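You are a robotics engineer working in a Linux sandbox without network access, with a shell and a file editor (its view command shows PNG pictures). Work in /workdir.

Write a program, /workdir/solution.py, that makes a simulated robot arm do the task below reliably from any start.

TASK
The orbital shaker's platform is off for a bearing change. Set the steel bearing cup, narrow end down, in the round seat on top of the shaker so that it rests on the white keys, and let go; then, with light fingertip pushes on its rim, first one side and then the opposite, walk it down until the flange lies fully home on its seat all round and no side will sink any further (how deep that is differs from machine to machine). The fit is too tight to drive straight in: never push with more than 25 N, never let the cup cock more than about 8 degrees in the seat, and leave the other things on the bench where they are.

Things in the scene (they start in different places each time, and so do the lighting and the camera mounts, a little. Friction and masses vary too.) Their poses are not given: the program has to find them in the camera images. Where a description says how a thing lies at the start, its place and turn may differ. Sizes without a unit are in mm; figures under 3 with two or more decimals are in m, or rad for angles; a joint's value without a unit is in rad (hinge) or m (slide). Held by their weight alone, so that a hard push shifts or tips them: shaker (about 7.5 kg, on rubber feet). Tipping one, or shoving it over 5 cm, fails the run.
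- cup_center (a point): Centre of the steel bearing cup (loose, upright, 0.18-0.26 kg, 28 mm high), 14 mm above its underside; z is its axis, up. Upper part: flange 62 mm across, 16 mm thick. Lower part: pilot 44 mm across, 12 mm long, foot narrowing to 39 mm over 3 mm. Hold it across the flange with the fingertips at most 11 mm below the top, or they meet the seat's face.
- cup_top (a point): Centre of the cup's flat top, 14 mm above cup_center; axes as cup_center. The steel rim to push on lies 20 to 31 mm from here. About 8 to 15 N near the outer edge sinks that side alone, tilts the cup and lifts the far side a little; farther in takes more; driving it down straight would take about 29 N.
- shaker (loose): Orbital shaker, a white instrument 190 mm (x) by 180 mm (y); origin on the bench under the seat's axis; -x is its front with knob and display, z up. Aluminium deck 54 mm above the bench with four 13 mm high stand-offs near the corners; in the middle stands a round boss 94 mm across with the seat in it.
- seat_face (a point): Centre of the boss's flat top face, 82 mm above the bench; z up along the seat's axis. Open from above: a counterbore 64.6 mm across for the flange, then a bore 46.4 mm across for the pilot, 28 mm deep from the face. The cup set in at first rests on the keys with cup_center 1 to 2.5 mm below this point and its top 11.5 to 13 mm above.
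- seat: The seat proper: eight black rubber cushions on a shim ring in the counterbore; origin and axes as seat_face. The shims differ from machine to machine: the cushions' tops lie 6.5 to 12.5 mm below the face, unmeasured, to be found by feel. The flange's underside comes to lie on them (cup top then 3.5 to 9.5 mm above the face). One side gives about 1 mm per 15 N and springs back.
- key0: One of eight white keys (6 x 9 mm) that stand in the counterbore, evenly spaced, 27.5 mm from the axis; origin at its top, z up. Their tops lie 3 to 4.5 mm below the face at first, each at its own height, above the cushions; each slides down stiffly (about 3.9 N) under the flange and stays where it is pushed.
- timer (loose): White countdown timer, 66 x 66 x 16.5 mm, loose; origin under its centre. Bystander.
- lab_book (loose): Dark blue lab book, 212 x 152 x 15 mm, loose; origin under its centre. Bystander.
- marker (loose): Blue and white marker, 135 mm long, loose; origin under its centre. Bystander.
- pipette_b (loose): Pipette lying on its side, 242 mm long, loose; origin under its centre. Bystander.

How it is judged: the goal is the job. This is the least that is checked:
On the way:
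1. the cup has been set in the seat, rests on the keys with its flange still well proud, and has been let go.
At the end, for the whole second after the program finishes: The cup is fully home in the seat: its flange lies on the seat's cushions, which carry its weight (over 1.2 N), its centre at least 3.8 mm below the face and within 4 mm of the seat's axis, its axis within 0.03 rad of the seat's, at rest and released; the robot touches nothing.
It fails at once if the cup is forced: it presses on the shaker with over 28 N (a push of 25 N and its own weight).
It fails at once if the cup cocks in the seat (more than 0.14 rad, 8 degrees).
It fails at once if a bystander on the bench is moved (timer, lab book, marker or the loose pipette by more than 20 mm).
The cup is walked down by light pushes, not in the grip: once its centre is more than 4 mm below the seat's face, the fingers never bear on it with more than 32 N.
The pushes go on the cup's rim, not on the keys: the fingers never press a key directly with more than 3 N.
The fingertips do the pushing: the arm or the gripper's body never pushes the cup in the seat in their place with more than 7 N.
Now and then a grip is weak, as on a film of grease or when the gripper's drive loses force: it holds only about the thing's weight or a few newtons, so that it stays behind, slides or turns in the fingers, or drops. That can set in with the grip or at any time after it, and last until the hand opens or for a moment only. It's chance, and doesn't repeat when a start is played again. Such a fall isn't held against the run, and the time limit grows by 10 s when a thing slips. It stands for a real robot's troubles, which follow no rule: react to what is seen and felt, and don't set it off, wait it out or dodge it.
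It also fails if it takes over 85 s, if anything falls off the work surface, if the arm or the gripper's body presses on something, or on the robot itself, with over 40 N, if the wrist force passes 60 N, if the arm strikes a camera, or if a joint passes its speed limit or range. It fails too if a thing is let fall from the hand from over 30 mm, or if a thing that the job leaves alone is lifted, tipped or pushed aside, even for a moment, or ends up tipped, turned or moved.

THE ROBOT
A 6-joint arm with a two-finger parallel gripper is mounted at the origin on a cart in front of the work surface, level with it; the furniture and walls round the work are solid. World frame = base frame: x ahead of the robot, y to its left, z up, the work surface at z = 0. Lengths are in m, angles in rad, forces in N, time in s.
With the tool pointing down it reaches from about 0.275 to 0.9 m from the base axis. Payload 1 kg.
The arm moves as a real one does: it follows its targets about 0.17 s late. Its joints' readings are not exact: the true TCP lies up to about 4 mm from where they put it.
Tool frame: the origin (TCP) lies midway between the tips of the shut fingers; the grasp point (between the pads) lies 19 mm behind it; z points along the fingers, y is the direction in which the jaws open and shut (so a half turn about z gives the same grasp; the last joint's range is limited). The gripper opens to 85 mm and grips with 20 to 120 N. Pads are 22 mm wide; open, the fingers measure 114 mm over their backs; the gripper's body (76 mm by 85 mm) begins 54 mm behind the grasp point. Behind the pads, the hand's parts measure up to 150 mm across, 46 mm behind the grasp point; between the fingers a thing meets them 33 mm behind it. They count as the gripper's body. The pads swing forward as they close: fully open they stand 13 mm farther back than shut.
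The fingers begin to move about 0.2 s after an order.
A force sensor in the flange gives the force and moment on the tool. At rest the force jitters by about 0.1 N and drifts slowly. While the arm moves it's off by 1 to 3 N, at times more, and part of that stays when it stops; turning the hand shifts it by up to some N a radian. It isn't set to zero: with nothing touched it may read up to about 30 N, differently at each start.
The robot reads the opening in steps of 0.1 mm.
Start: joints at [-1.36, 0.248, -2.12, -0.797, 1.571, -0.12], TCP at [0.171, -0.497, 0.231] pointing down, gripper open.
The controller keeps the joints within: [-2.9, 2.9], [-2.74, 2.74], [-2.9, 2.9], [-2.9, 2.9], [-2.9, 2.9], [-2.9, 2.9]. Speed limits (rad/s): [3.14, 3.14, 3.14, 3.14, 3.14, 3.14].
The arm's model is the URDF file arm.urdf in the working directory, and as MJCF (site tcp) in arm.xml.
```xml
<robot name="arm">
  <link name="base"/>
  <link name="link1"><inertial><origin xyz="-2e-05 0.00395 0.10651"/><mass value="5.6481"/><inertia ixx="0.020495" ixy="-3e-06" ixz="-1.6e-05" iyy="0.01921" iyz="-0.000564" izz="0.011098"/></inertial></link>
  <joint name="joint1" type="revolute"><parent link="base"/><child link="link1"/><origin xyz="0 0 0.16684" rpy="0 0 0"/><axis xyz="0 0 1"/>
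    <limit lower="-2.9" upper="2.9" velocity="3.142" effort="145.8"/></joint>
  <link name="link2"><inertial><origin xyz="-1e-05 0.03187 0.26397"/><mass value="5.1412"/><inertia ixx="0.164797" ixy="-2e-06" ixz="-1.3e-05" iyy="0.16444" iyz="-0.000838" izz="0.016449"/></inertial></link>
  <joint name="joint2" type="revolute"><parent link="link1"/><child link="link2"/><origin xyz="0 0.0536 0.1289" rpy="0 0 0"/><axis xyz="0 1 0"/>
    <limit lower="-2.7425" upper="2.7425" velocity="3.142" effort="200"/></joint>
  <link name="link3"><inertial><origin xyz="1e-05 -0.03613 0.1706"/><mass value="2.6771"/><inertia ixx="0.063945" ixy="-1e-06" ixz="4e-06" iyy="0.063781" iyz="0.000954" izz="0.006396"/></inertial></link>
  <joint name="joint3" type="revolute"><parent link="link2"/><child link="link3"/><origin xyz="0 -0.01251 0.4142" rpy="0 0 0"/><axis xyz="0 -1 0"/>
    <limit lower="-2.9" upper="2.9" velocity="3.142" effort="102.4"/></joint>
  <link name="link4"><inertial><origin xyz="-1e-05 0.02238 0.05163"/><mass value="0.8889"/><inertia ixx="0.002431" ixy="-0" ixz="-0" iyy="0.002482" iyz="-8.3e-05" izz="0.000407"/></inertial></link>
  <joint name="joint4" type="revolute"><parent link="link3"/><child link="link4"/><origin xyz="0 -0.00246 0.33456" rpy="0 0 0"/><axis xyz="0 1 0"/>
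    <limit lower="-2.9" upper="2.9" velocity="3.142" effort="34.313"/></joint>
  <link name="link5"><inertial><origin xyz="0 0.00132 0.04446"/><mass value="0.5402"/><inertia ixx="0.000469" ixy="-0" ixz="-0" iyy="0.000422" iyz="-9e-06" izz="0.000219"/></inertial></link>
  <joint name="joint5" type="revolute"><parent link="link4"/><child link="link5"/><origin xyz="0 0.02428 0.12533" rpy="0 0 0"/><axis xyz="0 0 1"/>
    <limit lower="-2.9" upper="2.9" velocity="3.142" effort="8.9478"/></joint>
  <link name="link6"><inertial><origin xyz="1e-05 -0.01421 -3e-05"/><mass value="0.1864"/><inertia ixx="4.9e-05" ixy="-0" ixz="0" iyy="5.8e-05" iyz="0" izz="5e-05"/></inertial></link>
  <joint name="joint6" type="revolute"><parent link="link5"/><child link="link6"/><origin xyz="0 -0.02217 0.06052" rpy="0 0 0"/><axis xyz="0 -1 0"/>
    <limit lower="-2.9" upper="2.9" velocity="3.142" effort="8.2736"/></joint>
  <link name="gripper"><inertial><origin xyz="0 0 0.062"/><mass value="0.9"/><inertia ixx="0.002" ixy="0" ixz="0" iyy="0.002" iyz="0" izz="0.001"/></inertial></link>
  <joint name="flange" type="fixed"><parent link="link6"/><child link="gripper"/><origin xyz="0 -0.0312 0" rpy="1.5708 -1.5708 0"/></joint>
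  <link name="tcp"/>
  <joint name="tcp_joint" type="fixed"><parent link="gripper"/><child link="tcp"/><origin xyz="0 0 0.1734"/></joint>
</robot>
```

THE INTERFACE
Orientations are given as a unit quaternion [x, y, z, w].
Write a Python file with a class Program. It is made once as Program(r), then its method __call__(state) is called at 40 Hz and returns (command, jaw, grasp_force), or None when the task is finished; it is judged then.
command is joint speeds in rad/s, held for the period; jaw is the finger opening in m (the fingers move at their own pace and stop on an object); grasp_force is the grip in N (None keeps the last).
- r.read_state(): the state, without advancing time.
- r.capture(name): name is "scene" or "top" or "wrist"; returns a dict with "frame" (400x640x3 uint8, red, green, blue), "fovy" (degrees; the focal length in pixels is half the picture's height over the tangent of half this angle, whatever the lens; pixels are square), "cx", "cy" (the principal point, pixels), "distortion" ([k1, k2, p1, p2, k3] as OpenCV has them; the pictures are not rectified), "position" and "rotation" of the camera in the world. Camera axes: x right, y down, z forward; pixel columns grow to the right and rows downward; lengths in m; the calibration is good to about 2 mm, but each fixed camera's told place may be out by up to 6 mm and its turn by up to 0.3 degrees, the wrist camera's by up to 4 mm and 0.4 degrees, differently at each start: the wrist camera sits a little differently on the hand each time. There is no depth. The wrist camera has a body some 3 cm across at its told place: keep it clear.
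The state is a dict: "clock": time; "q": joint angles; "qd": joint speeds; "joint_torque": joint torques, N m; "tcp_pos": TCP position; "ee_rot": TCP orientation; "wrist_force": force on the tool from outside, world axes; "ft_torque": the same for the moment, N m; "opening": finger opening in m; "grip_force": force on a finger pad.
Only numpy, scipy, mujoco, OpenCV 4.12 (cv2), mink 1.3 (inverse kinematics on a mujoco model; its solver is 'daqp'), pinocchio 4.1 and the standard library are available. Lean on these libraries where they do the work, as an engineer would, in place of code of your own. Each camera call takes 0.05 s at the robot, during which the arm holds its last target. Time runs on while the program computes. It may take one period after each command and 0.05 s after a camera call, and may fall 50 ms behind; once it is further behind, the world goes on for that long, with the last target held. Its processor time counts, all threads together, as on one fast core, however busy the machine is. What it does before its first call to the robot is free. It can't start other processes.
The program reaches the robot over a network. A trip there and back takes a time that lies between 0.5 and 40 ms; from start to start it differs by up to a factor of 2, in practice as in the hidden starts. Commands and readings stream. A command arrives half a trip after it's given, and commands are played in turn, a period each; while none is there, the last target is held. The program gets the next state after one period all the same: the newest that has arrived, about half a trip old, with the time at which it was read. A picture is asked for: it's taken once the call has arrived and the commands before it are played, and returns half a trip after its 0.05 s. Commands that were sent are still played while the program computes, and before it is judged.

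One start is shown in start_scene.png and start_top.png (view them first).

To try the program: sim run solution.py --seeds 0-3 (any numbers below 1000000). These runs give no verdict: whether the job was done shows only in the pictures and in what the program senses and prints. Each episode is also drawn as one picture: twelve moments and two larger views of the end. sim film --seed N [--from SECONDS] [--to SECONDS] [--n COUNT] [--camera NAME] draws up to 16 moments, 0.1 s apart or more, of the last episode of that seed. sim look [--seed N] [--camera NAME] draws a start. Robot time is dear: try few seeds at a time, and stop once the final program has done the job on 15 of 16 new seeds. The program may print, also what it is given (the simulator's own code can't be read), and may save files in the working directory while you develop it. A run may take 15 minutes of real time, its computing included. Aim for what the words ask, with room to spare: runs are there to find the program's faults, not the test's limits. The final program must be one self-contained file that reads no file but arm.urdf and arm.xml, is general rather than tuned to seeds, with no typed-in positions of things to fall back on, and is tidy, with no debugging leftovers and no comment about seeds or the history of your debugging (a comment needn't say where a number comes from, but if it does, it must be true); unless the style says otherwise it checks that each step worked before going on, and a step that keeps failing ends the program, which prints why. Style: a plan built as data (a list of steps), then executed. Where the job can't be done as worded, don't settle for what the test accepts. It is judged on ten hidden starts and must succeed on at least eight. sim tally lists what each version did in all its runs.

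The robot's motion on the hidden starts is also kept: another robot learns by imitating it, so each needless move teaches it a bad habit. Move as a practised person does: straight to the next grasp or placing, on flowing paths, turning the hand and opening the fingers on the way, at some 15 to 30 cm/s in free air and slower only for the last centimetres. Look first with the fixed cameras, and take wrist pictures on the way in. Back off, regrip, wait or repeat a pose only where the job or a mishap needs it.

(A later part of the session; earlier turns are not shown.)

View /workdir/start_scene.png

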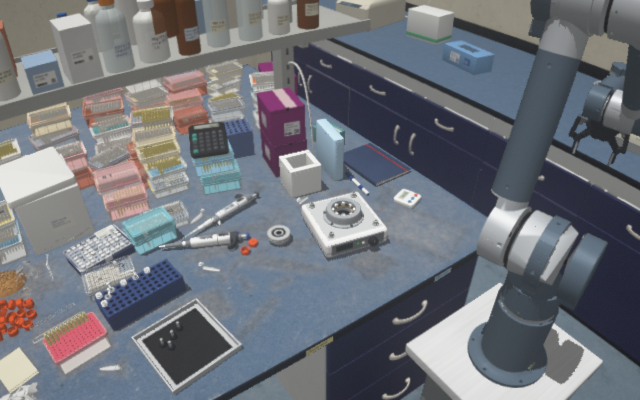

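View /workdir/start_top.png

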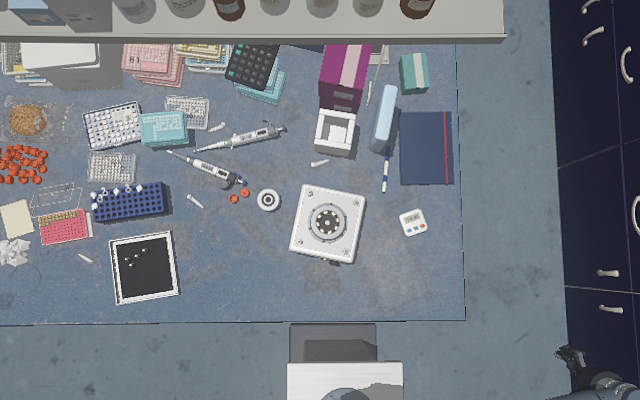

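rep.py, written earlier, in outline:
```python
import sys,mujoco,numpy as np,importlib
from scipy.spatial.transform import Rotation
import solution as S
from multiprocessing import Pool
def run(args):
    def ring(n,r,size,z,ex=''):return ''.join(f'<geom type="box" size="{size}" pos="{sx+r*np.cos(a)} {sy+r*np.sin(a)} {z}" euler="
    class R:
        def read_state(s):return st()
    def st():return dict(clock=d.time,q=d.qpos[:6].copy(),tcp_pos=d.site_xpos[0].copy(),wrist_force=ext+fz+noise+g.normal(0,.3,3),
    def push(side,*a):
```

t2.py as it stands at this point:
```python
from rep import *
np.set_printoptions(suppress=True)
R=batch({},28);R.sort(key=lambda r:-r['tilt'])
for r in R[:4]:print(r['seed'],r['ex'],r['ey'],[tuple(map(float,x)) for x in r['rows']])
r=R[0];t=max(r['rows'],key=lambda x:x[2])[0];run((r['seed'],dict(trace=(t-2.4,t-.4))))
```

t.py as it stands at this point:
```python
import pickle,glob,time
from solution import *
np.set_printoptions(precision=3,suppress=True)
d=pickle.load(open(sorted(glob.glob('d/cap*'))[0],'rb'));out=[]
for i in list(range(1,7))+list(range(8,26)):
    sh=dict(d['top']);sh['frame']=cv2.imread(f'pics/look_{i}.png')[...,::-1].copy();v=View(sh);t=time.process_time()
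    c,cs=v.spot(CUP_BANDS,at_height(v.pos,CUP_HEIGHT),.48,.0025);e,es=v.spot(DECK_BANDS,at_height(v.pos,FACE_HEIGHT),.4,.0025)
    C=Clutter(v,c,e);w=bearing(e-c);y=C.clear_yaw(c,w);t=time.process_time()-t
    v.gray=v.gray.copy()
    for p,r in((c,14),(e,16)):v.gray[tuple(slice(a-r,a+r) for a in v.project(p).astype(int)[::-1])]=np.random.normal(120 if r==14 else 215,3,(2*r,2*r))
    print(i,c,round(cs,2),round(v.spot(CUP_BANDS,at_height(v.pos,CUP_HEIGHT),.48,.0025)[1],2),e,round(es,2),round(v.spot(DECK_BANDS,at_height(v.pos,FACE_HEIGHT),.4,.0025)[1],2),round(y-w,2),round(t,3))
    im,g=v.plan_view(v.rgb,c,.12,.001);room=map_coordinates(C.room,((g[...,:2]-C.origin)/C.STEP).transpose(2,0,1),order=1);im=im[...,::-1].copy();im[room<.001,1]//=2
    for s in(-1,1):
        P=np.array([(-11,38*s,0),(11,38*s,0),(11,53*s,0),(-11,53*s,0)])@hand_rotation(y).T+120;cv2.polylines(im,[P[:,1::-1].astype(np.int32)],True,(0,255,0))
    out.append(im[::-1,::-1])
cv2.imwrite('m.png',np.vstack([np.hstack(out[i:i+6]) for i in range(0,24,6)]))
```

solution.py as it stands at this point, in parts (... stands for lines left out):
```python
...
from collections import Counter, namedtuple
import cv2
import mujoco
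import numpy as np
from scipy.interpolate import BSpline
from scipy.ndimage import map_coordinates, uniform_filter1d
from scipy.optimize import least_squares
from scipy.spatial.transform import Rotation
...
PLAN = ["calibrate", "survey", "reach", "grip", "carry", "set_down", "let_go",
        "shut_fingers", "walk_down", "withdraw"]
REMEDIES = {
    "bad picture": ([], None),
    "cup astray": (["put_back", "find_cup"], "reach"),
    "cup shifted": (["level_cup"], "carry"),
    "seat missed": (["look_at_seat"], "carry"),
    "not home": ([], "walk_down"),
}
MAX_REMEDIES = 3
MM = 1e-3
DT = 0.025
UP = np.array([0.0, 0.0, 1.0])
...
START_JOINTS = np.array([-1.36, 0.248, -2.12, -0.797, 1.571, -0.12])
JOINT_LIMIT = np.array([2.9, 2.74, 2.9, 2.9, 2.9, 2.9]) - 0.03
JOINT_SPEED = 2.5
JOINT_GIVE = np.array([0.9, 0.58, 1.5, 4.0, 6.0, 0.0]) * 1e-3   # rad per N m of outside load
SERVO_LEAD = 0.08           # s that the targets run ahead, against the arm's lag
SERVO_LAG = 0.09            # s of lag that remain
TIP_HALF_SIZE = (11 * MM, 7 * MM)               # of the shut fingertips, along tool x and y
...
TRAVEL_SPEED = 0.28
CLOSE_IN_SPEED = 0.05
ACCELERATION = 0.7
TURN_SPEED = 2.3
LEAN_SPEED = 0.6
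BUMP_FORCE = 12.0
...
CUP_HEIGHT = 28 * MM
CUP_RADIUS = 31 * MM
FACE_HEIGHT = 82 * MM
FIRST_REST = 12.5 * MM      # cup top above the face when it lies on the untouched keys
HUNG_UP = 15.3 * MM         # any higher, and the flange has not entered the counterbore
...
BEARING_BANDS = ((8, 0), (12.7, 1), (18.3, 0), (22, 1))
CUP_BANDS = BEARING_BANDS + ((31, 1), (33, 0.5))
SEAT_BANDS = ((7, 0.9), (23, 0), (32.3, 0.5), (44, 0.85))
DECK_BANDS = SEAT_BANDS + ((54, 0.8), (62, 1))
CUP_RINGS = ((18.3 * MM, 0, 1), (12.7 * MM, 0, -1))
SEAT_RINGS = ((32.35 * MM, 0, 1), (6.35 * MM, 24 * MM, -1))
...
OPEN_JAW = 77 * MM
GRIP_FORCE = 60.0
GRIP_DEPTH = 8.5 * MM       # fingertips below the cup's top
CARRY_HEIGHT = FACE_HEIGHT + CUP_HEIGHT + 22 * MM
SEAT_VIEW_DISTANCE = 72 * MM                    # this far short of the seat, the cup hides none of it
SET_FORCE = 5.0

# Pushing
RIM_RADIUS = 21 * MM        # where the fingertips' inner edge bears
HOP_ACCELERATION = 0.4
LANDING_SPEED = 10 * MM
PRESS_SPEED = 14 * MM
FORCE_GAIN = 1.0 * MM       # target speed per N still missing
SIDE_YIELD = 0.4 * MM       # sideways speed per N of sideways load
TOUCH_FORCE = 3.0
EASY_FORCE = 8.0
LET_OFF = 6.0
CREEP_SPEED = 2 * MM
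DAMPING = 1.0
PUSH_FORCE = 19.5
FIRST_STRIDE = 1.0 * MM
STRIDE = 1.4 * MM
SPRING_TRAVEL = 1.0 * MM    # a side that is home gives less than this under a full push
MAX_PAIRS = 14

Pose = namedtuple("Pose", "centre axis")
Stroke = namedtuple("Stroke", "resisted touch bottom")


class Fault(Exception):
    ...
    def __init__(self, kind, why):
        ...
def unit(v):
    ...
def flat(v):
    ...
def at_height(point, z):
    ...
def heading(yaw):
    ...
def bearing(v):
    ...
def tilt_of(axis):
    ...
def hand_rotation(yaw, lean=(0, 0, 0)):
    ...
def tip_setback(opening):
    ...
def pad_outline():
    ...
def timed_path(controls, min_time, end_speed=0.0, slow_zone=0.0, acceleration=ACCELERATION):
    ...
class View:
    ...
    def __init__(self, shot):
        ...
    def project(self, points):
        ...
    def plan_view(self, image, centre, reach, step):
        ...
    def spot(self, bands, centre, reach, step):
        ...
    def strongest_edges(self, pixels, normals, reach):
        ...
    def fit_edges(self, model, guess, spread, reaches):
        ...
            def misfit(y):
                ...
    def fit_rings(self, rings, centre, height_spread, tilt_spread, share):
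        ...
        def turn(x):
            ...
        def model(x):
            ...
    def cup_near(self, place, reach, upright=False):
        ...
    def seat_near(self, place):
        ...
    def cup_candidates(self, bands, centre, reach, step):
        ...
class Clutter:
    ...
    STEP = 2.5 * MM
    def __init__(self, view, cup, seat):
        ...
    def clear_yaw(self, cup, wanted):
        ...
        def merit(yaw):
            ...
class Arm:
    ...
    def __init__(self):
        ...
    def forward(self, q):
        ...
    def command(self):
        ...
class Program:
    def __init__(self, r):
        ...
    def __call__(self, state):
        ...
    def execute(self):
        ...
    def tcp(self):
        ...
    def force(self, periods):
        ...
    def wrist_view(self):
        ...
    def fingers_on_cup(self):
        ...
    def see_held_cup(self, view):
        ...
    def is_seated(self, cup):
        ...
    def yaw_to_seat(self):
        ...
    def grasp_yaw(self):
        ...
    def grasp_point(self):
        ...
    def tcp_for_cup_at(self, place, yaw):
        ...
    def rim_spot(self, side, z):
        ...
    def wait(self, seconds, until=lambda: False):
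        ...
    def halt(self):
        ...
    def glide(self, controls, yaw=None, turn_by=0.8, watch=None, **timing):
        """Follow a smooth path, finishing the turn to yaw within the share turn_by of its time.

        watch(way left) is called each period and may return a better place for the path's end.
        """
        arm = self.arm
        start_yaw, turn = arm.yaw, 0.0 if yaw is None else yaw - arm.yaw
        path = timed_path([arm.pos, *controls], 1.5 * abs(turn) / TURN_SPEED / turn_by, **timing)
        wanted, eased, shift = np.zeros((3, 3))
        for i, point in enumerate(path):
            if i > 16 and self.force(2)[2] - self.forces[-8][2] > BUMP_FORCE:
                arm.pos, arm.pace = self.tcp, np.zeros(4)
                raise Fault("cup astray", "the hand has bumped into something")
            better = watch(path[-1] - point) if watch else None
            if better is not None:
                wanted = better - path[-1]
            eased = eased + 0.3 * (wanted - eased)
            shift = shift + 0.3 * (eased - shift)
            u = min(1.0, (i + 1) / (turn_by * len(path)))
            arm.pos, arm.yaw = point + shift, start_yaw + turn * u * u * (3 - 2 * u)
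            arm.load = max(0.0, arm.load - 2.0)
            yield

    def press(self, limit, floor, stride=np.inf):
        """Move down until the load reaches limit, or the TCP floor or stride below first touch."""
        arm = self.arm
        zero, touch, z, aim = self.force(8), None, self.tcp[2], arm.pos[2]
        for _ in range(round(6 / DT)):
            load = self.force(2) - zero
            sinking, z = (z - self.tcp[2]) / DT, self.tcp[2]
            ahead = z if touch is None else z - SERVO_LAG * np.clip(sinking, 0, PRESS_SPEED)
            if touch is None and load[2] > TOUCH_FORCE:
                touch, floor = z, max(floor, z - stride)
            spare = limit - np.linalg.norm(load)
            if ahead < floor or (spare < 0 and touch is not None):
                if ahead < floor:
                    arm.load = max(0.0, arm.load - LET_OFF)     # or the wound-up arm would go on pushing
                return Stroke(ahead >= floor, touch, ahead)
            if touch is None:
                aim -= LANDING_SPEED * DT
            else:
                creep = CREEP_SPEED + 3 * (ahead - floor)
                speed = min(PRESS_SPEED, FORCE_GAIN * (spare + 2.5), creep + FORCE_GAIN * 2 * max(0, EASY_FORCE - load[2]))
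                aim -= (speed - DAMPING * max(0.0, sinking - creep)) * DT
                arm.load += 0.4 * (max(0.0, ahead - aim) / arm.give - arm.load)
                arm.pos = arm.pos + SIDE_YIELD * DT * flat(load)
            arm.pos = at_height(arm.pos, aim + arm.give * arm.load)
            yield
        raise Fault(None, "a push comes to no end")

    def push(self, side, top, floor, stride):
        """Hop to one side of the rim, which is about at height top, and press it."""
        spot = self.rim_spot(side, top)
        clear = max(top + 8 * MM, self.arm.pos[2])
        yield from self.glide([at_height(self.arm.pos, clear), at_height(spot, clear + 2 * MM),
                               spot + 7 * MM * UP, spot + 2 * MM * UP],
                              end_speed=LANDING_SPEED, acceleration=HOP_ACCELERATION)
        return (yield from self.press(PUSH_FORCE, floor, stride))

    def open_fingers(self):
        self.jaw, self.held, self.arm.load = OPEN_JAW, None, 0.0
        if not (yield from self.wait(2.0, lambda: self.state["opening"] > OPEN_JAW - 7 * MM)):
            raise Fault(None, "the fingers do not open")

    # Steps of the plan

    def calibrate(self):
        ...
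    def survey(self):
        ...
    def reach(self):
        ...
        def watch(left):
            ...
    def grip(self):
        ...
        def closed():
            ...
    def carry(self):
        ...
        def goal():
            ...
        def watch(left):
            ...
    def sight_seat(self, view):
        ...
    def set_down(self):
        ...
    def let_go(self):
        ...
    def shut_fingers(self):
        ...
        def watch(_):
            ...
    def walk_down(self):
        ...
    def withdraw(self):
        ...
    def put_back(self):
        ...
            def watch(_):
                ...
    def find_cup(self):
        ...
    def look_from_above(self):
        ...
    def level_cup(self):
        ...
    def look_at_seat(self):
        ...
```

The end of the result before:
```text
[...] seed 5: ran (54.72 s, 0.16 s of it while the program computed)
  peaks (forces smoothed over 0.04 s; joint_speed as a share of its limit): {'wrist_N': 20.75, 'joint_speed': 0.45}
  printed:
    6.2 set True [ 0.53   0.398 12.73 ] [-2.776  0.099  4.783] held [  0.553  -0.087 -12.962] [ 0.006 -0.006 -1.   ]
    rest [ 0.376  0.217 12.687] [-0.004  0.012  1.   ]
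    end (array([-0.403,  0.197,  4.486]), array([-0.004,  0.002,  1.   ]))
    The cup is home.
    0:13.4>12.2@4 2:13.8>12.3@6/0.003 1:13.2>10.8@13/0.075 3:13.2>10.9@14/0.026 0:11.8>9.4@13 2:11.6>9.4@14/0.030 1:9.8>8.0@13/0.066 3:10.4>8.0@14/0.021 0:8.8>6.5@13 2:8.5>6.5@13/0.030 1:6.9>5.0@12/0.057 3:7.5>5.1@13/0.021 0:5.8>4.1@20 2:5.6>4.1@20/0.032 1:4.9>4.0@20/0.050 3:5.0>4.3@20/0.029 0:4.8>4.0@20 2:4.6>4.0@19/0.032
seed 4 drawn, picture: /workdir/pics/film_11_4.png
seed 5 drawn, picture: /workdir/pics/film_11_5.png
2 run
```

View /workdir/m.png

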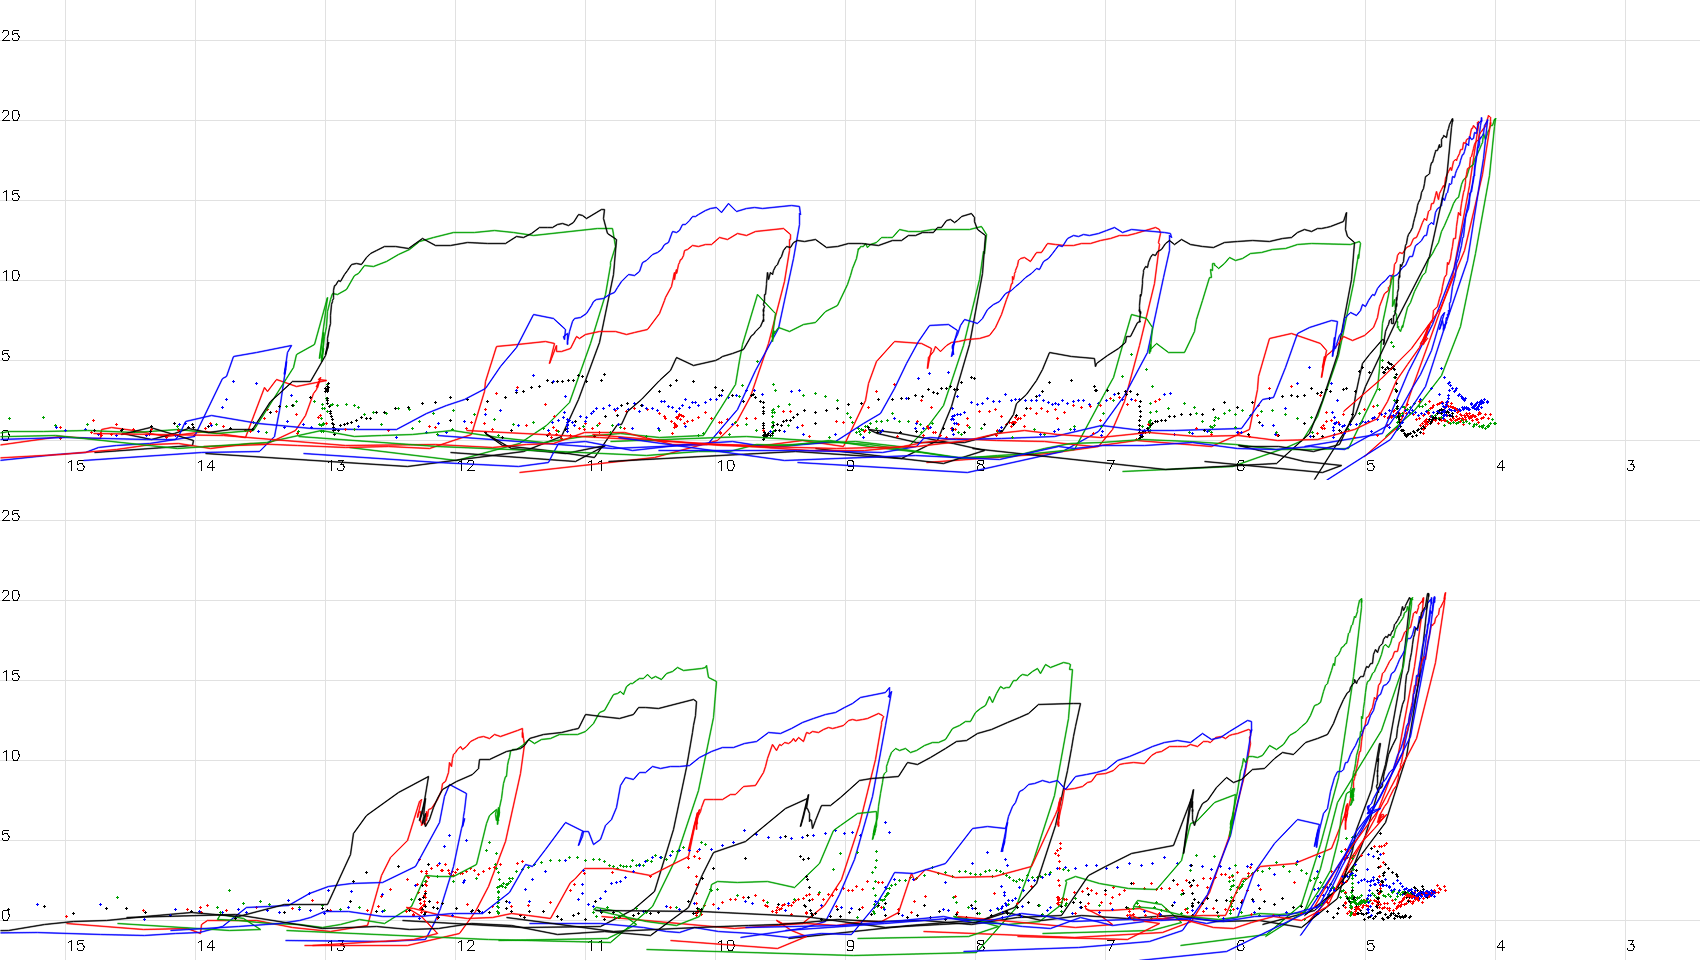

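```bash
cd /workdir; export OMP_NUM_THREADS=1 OPENBLAS_NUM_THREADS=1; python - <<'E'
s=open('/workdir/solution.py').read()
a=s.index("    def press(");b=s.index("    def push(")
s=s[:a]+'''    def press(self, limit, floor, stride=np.inf):
        """Move down until the load reaches limit, or the TCP floor or stride below first touch.

        The arm is a lagging spring: once the load may start the keys sliding it only creeps on,
        and it lets off ahead of the floor, or it would drive the cup past it.
        """
        arm = self.arm
        zero, touch, z, aim = self.force(8), None, self.tcp[2], arm.pos[2]
        for _ in range(round(6 / DT)):
            load = self.force(2) - zero
            sinking, z = (z - self.tcp[2]) / DT, self.tcp[2]
            ahead = z - SERVO_LAG * np.clip(sinking, 0, PRESS_SPEED)
            if touch is None and load[2] > TOUCH_FORCE:
                touch, floor = z, max(floor, z - stride)
            spare = limit - np.linalg.norm(load)
            resisted = touch is not None and spare < 0
            if resisted or (ahead if load[2] > EASY_FORCE else z) < floor:
                break
            if touch is None:
                aim -= LANDING_SPEED * DT
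            else:
                creep = CREEP_SPEED + CREEP_GAIN * max(0.0, ahead - floor)
                hurry = 2 * FORCE_GAIN * max(0.0, EASY_FORCE - load[2])
                speed = min(PRESS_SPEED, FORCE_GAIN * (spare + 2.5), creep + hurry)
                aim -= (speed - max(0.0, sinking - creep)) * DT
                arm.load += 0.4 * (max(0.0, ahead - aim) / arm.give - arm.load)
                arm.pos = arm.pos + SIDE_YIELD * DT * flat(load)
            arm.pos = at_height(arm.pos, aim + arm.give * arm.load)
            yield
        else:
            raise Fault(None, "a push comes to no end")
        for relief in [0.0 if resisted else 3 * LET_OFF, 0, 0, 0, 0]:
            arm.load = max(0.0, arm.load - LET_OFF - relief)
            yield
            z = min(z, self.tcp[2])
        return Stroke(resisted, touch, z)

'''+s[b:]
s=s.replace("""        for relief in [0.0 if resisted else 3 * LET_OFF, 0, 0, 0, 0]:
            arm.load = max(0.0, arm.load - LET_OFF - relief)
""","""        if not resisted:
            arm.load -= 3 * LET_OFF
        for _ in range(5):
            arm.load = max(0.0, arm.load - LET_OFF)
""")
s=s.replace("arm.load = max(0.0, arm.load - 2.0)","arm.load = max(0.0, arm.load - LET_OFF)")
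a=s.index("LANDING_SPEED = ");b=s.index("SPRING_TRAVEL =")
s=s[:a]+'''LANDING_SPEED = 10 * MM
PRESS_SPEED = 14 * MM
CREEP_SPEED = 2 * MM
CREEP_GAIN = 3.0            # added speed per m of depth still to go
FORCE_GAIN = 1.0 * MM       # speed per N still missing
SIDE_YIELD = 0.4 * MM       # sideways speed per N of sideways load
LET_OFF = 2.0               # N per period
TOUCH_FORCE = 3.0
EASY_FORCE = 8.0            # less than this sinks no side
PUSH_FORCE = 19.5
FIRST_STRIDE = 1.1 * MM
STRIDE = 1.4 * MM
'''+s[b:]
open('/workdir/solution.py','w').write(s)
E
cat > t2.py <<'E'
from rep import *
for o in({},dict(rel=0)):
    R=batch(o,28);print(np.sort([r['tilt'] for r in R]).round(3)[-6:])
E
python t2.py
cat > inject.py <<'E'

_Q=Program
class Program(_Q):
    t_inj=None
    def walk_down(s):
        return;yield
    def withdraw(s):
        return;yield
    def __call__(s,st):
        o=super().__call__(st)
        if o is None or s.seat is None: return o
        d=np.linalg.norm(flat(s.tcp-s.seat))
        if s.t_inj is None and s.held and (COND): s.t_inj=st['clock'];print('inject',st['clock'],s.tcp,d)
        if s.t_inj and st['clock']<s.t_inj+DUR: o=(o[0],.064,o[2])
        return o
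E
mk(){ cat solution.py devtail.py inject.py | sed "s/COND/$1/; s/DUR/$2/" > $3; }
mk "True" 0.45 inj1.py; mk "d<.22 and s.tcp[2]>.09" 0.15 inj2.py; mk "d<.115" 0.15 inj3.py
sim run inj1.py --seeds 7; sim run inj2.py --seeds 10; sim run inj3.py --seeds 11
```

```text
{} t 35.950/48.425 n 14.643/18.000 tilt 0.062/0.120 F 24.783/27.270 lat 5.360/8.732 nsum 28.569/33.028 carry 1.000/1.000 proud -0.277/-0.195
[0.065 0.068 0.07  0.07  0.079 0.12 ]
{'rel': 0} t 36.041/48.425 n 14.536/18.000 tilt 0.062/0.116 F 24.737/26.763 lat 5.143/7.630 nsum 29.174/32.837 carry 1.000/1.000 proud -0.272/-0.142
[0.068 0.07  0.073 0.076 0.079 0.116]
seed 7: ran (14.26 s, 0.06 s of it while the program computed)
  peaks (forces smoothed over 0.04 s; joint_speed as a share of its limit): {'wrist_N': 7.75, 'joint_speed': 0.29}
  printed:
    inject 4.9667 [0.442 0.393 0.016] 0.3246453664495178
    At 'carry': the cup is not seen between the fingers; trying again.
    11.6 set True [ 0.475 -0.246 11.949] [-3.438 -1.119  8.178] held [  0.492  -0.113 -12.794] [ 0.001  0.001 -1.   ]
    rest [ 0.048 -0.086 11.789] [-0.011  0.01   1.   ]
    The cup is home.
seed 7 drawn, picture: /workdir/pics/film_12_7.png
1 run
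seed 10: ran (12.76 s, 0.23 s of it while the program computed)
  peaks (forces smoothed over 0.04 s; joint_speed as a share of its limit): {'wrist_N': 9.84, 'joint_speed': 0.29}
  printed:
    inject 6.0917 [0.48  0.171 0.128] 0.21606231512260632
    At 'carry': the cup has slipped out of the fingers; trying again.
    Giving up at 'find_cup': the cup is not found lying top up within reach.
seed 10 drawn, picture: /workdir/pics/film_13_10.png
1 run
seed 11: ran (11.32 s, 0.23 s of it while the program computed)
  peaks (forces smoothed over 0.04 s; joint_speed as a share of its limit): {'wrist_N': 9.07, 'joint_speed': 0.54}
  printed:
    inject 4.7333 [0.411 0.036 0.127] 0.1094487559138695
    At 'carry': the wrist camera does not see the seat; trying again.
    At 'look_at_seat': the cup is not seen between the fingers; trying again.
    Giving up at 'find_cup': the cup is not found lying top up within reach.
seed 11 drawn, picture: /workdir/pics/film_14_11.png
1 run
```

```bash
cd /workdir; sim film --seed 10 --from 6.0 --to 7.5 --n 12 --camera wrist;  sim film --seed 11 --from 4.6 --to 6.1 --n 12 --camera wrist
```

View /workdir/pics/film_13_10.png

View /workdir/pics/film_14_11.png

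```text
picture: /workdir/pics/part_0_10.png
picture: /workdir/pics/part_1_11.png
```

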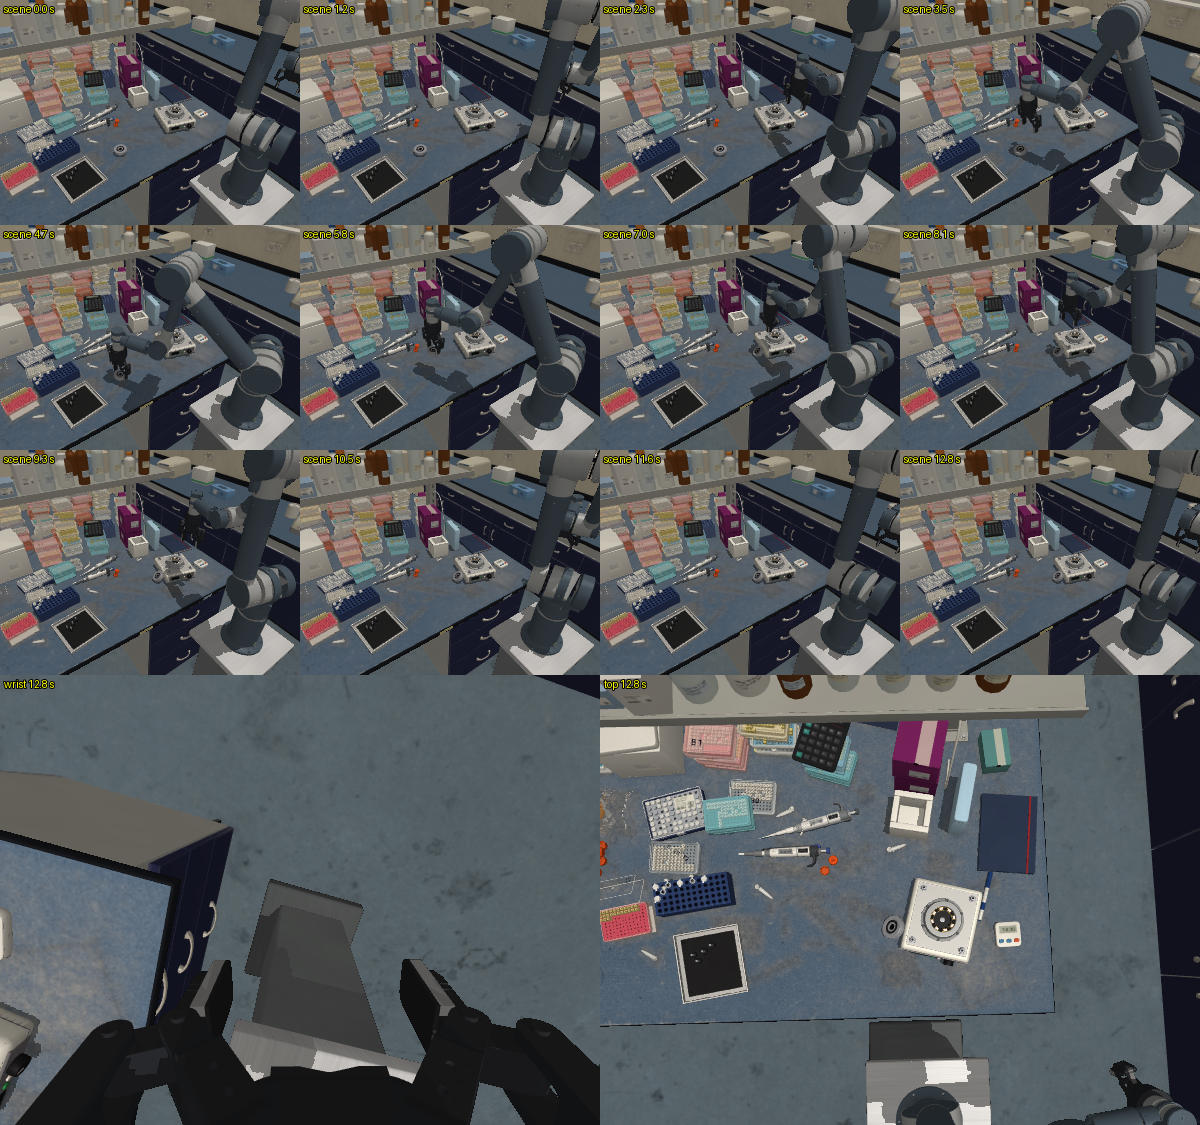

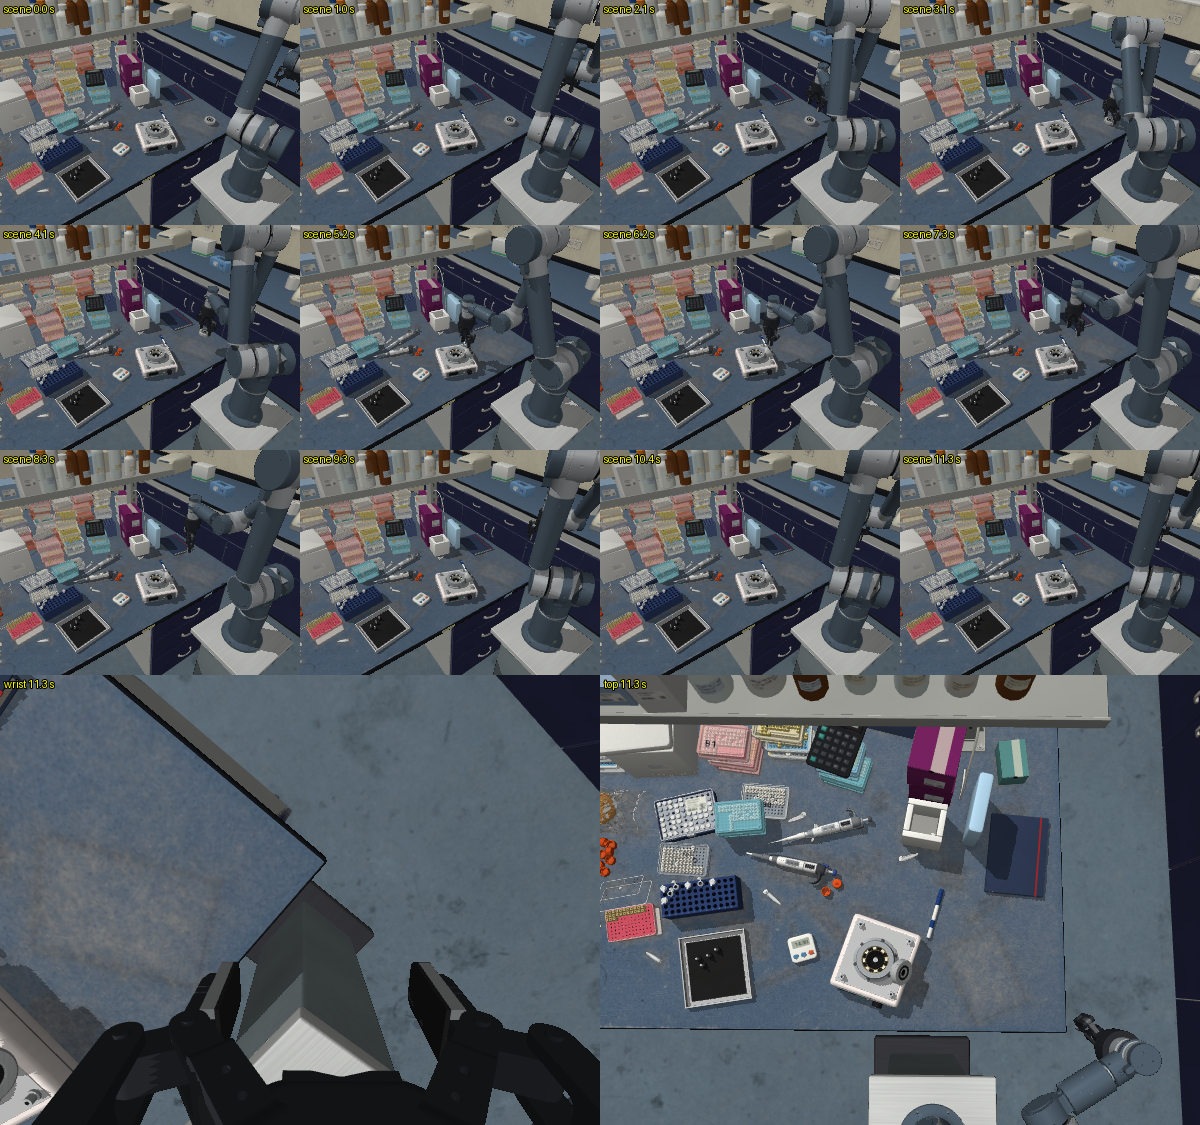

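```bash
cd /workdir; cat > t.py <<'E'
import pickle,glob
from solution import *
o=[]
for n in(-2,-1):
    log,pics,notes,ce,mount=pickle.load(open(sorted(glob.glob('d/run*'))[n],'rb'))
    print([(p[0],round(p[1],2)) for p in pics]);o+=[p[2]['frame'][...,::-1] for p in pics[4:]]
o+=[o[0]*0]*(-len(o)%3)
cv2.imwrite('m.png',np.vstack([np.hstack(o[i:i+3]) for i in range(0,len(o),3)]))
E
python t.py
```

View /workdir/m.png

```text
[('wrist', 0.05), ('top', 0.1), ('wrist', 3.46), ('wrist', 3.79), ('wrist', 6.37), ('wrist', 7.52), ('wrist', 8.47), ('top', 11.41)]
[('wrist', 0.05), ('top', 0.11), ('wrist', 1.83), ('wrist', 2.16), ('wrist', 4.83), ('wrist', 5.87), ('wrist', 6.67), ('wrist', 7.67), ('top', 9.97)]
```

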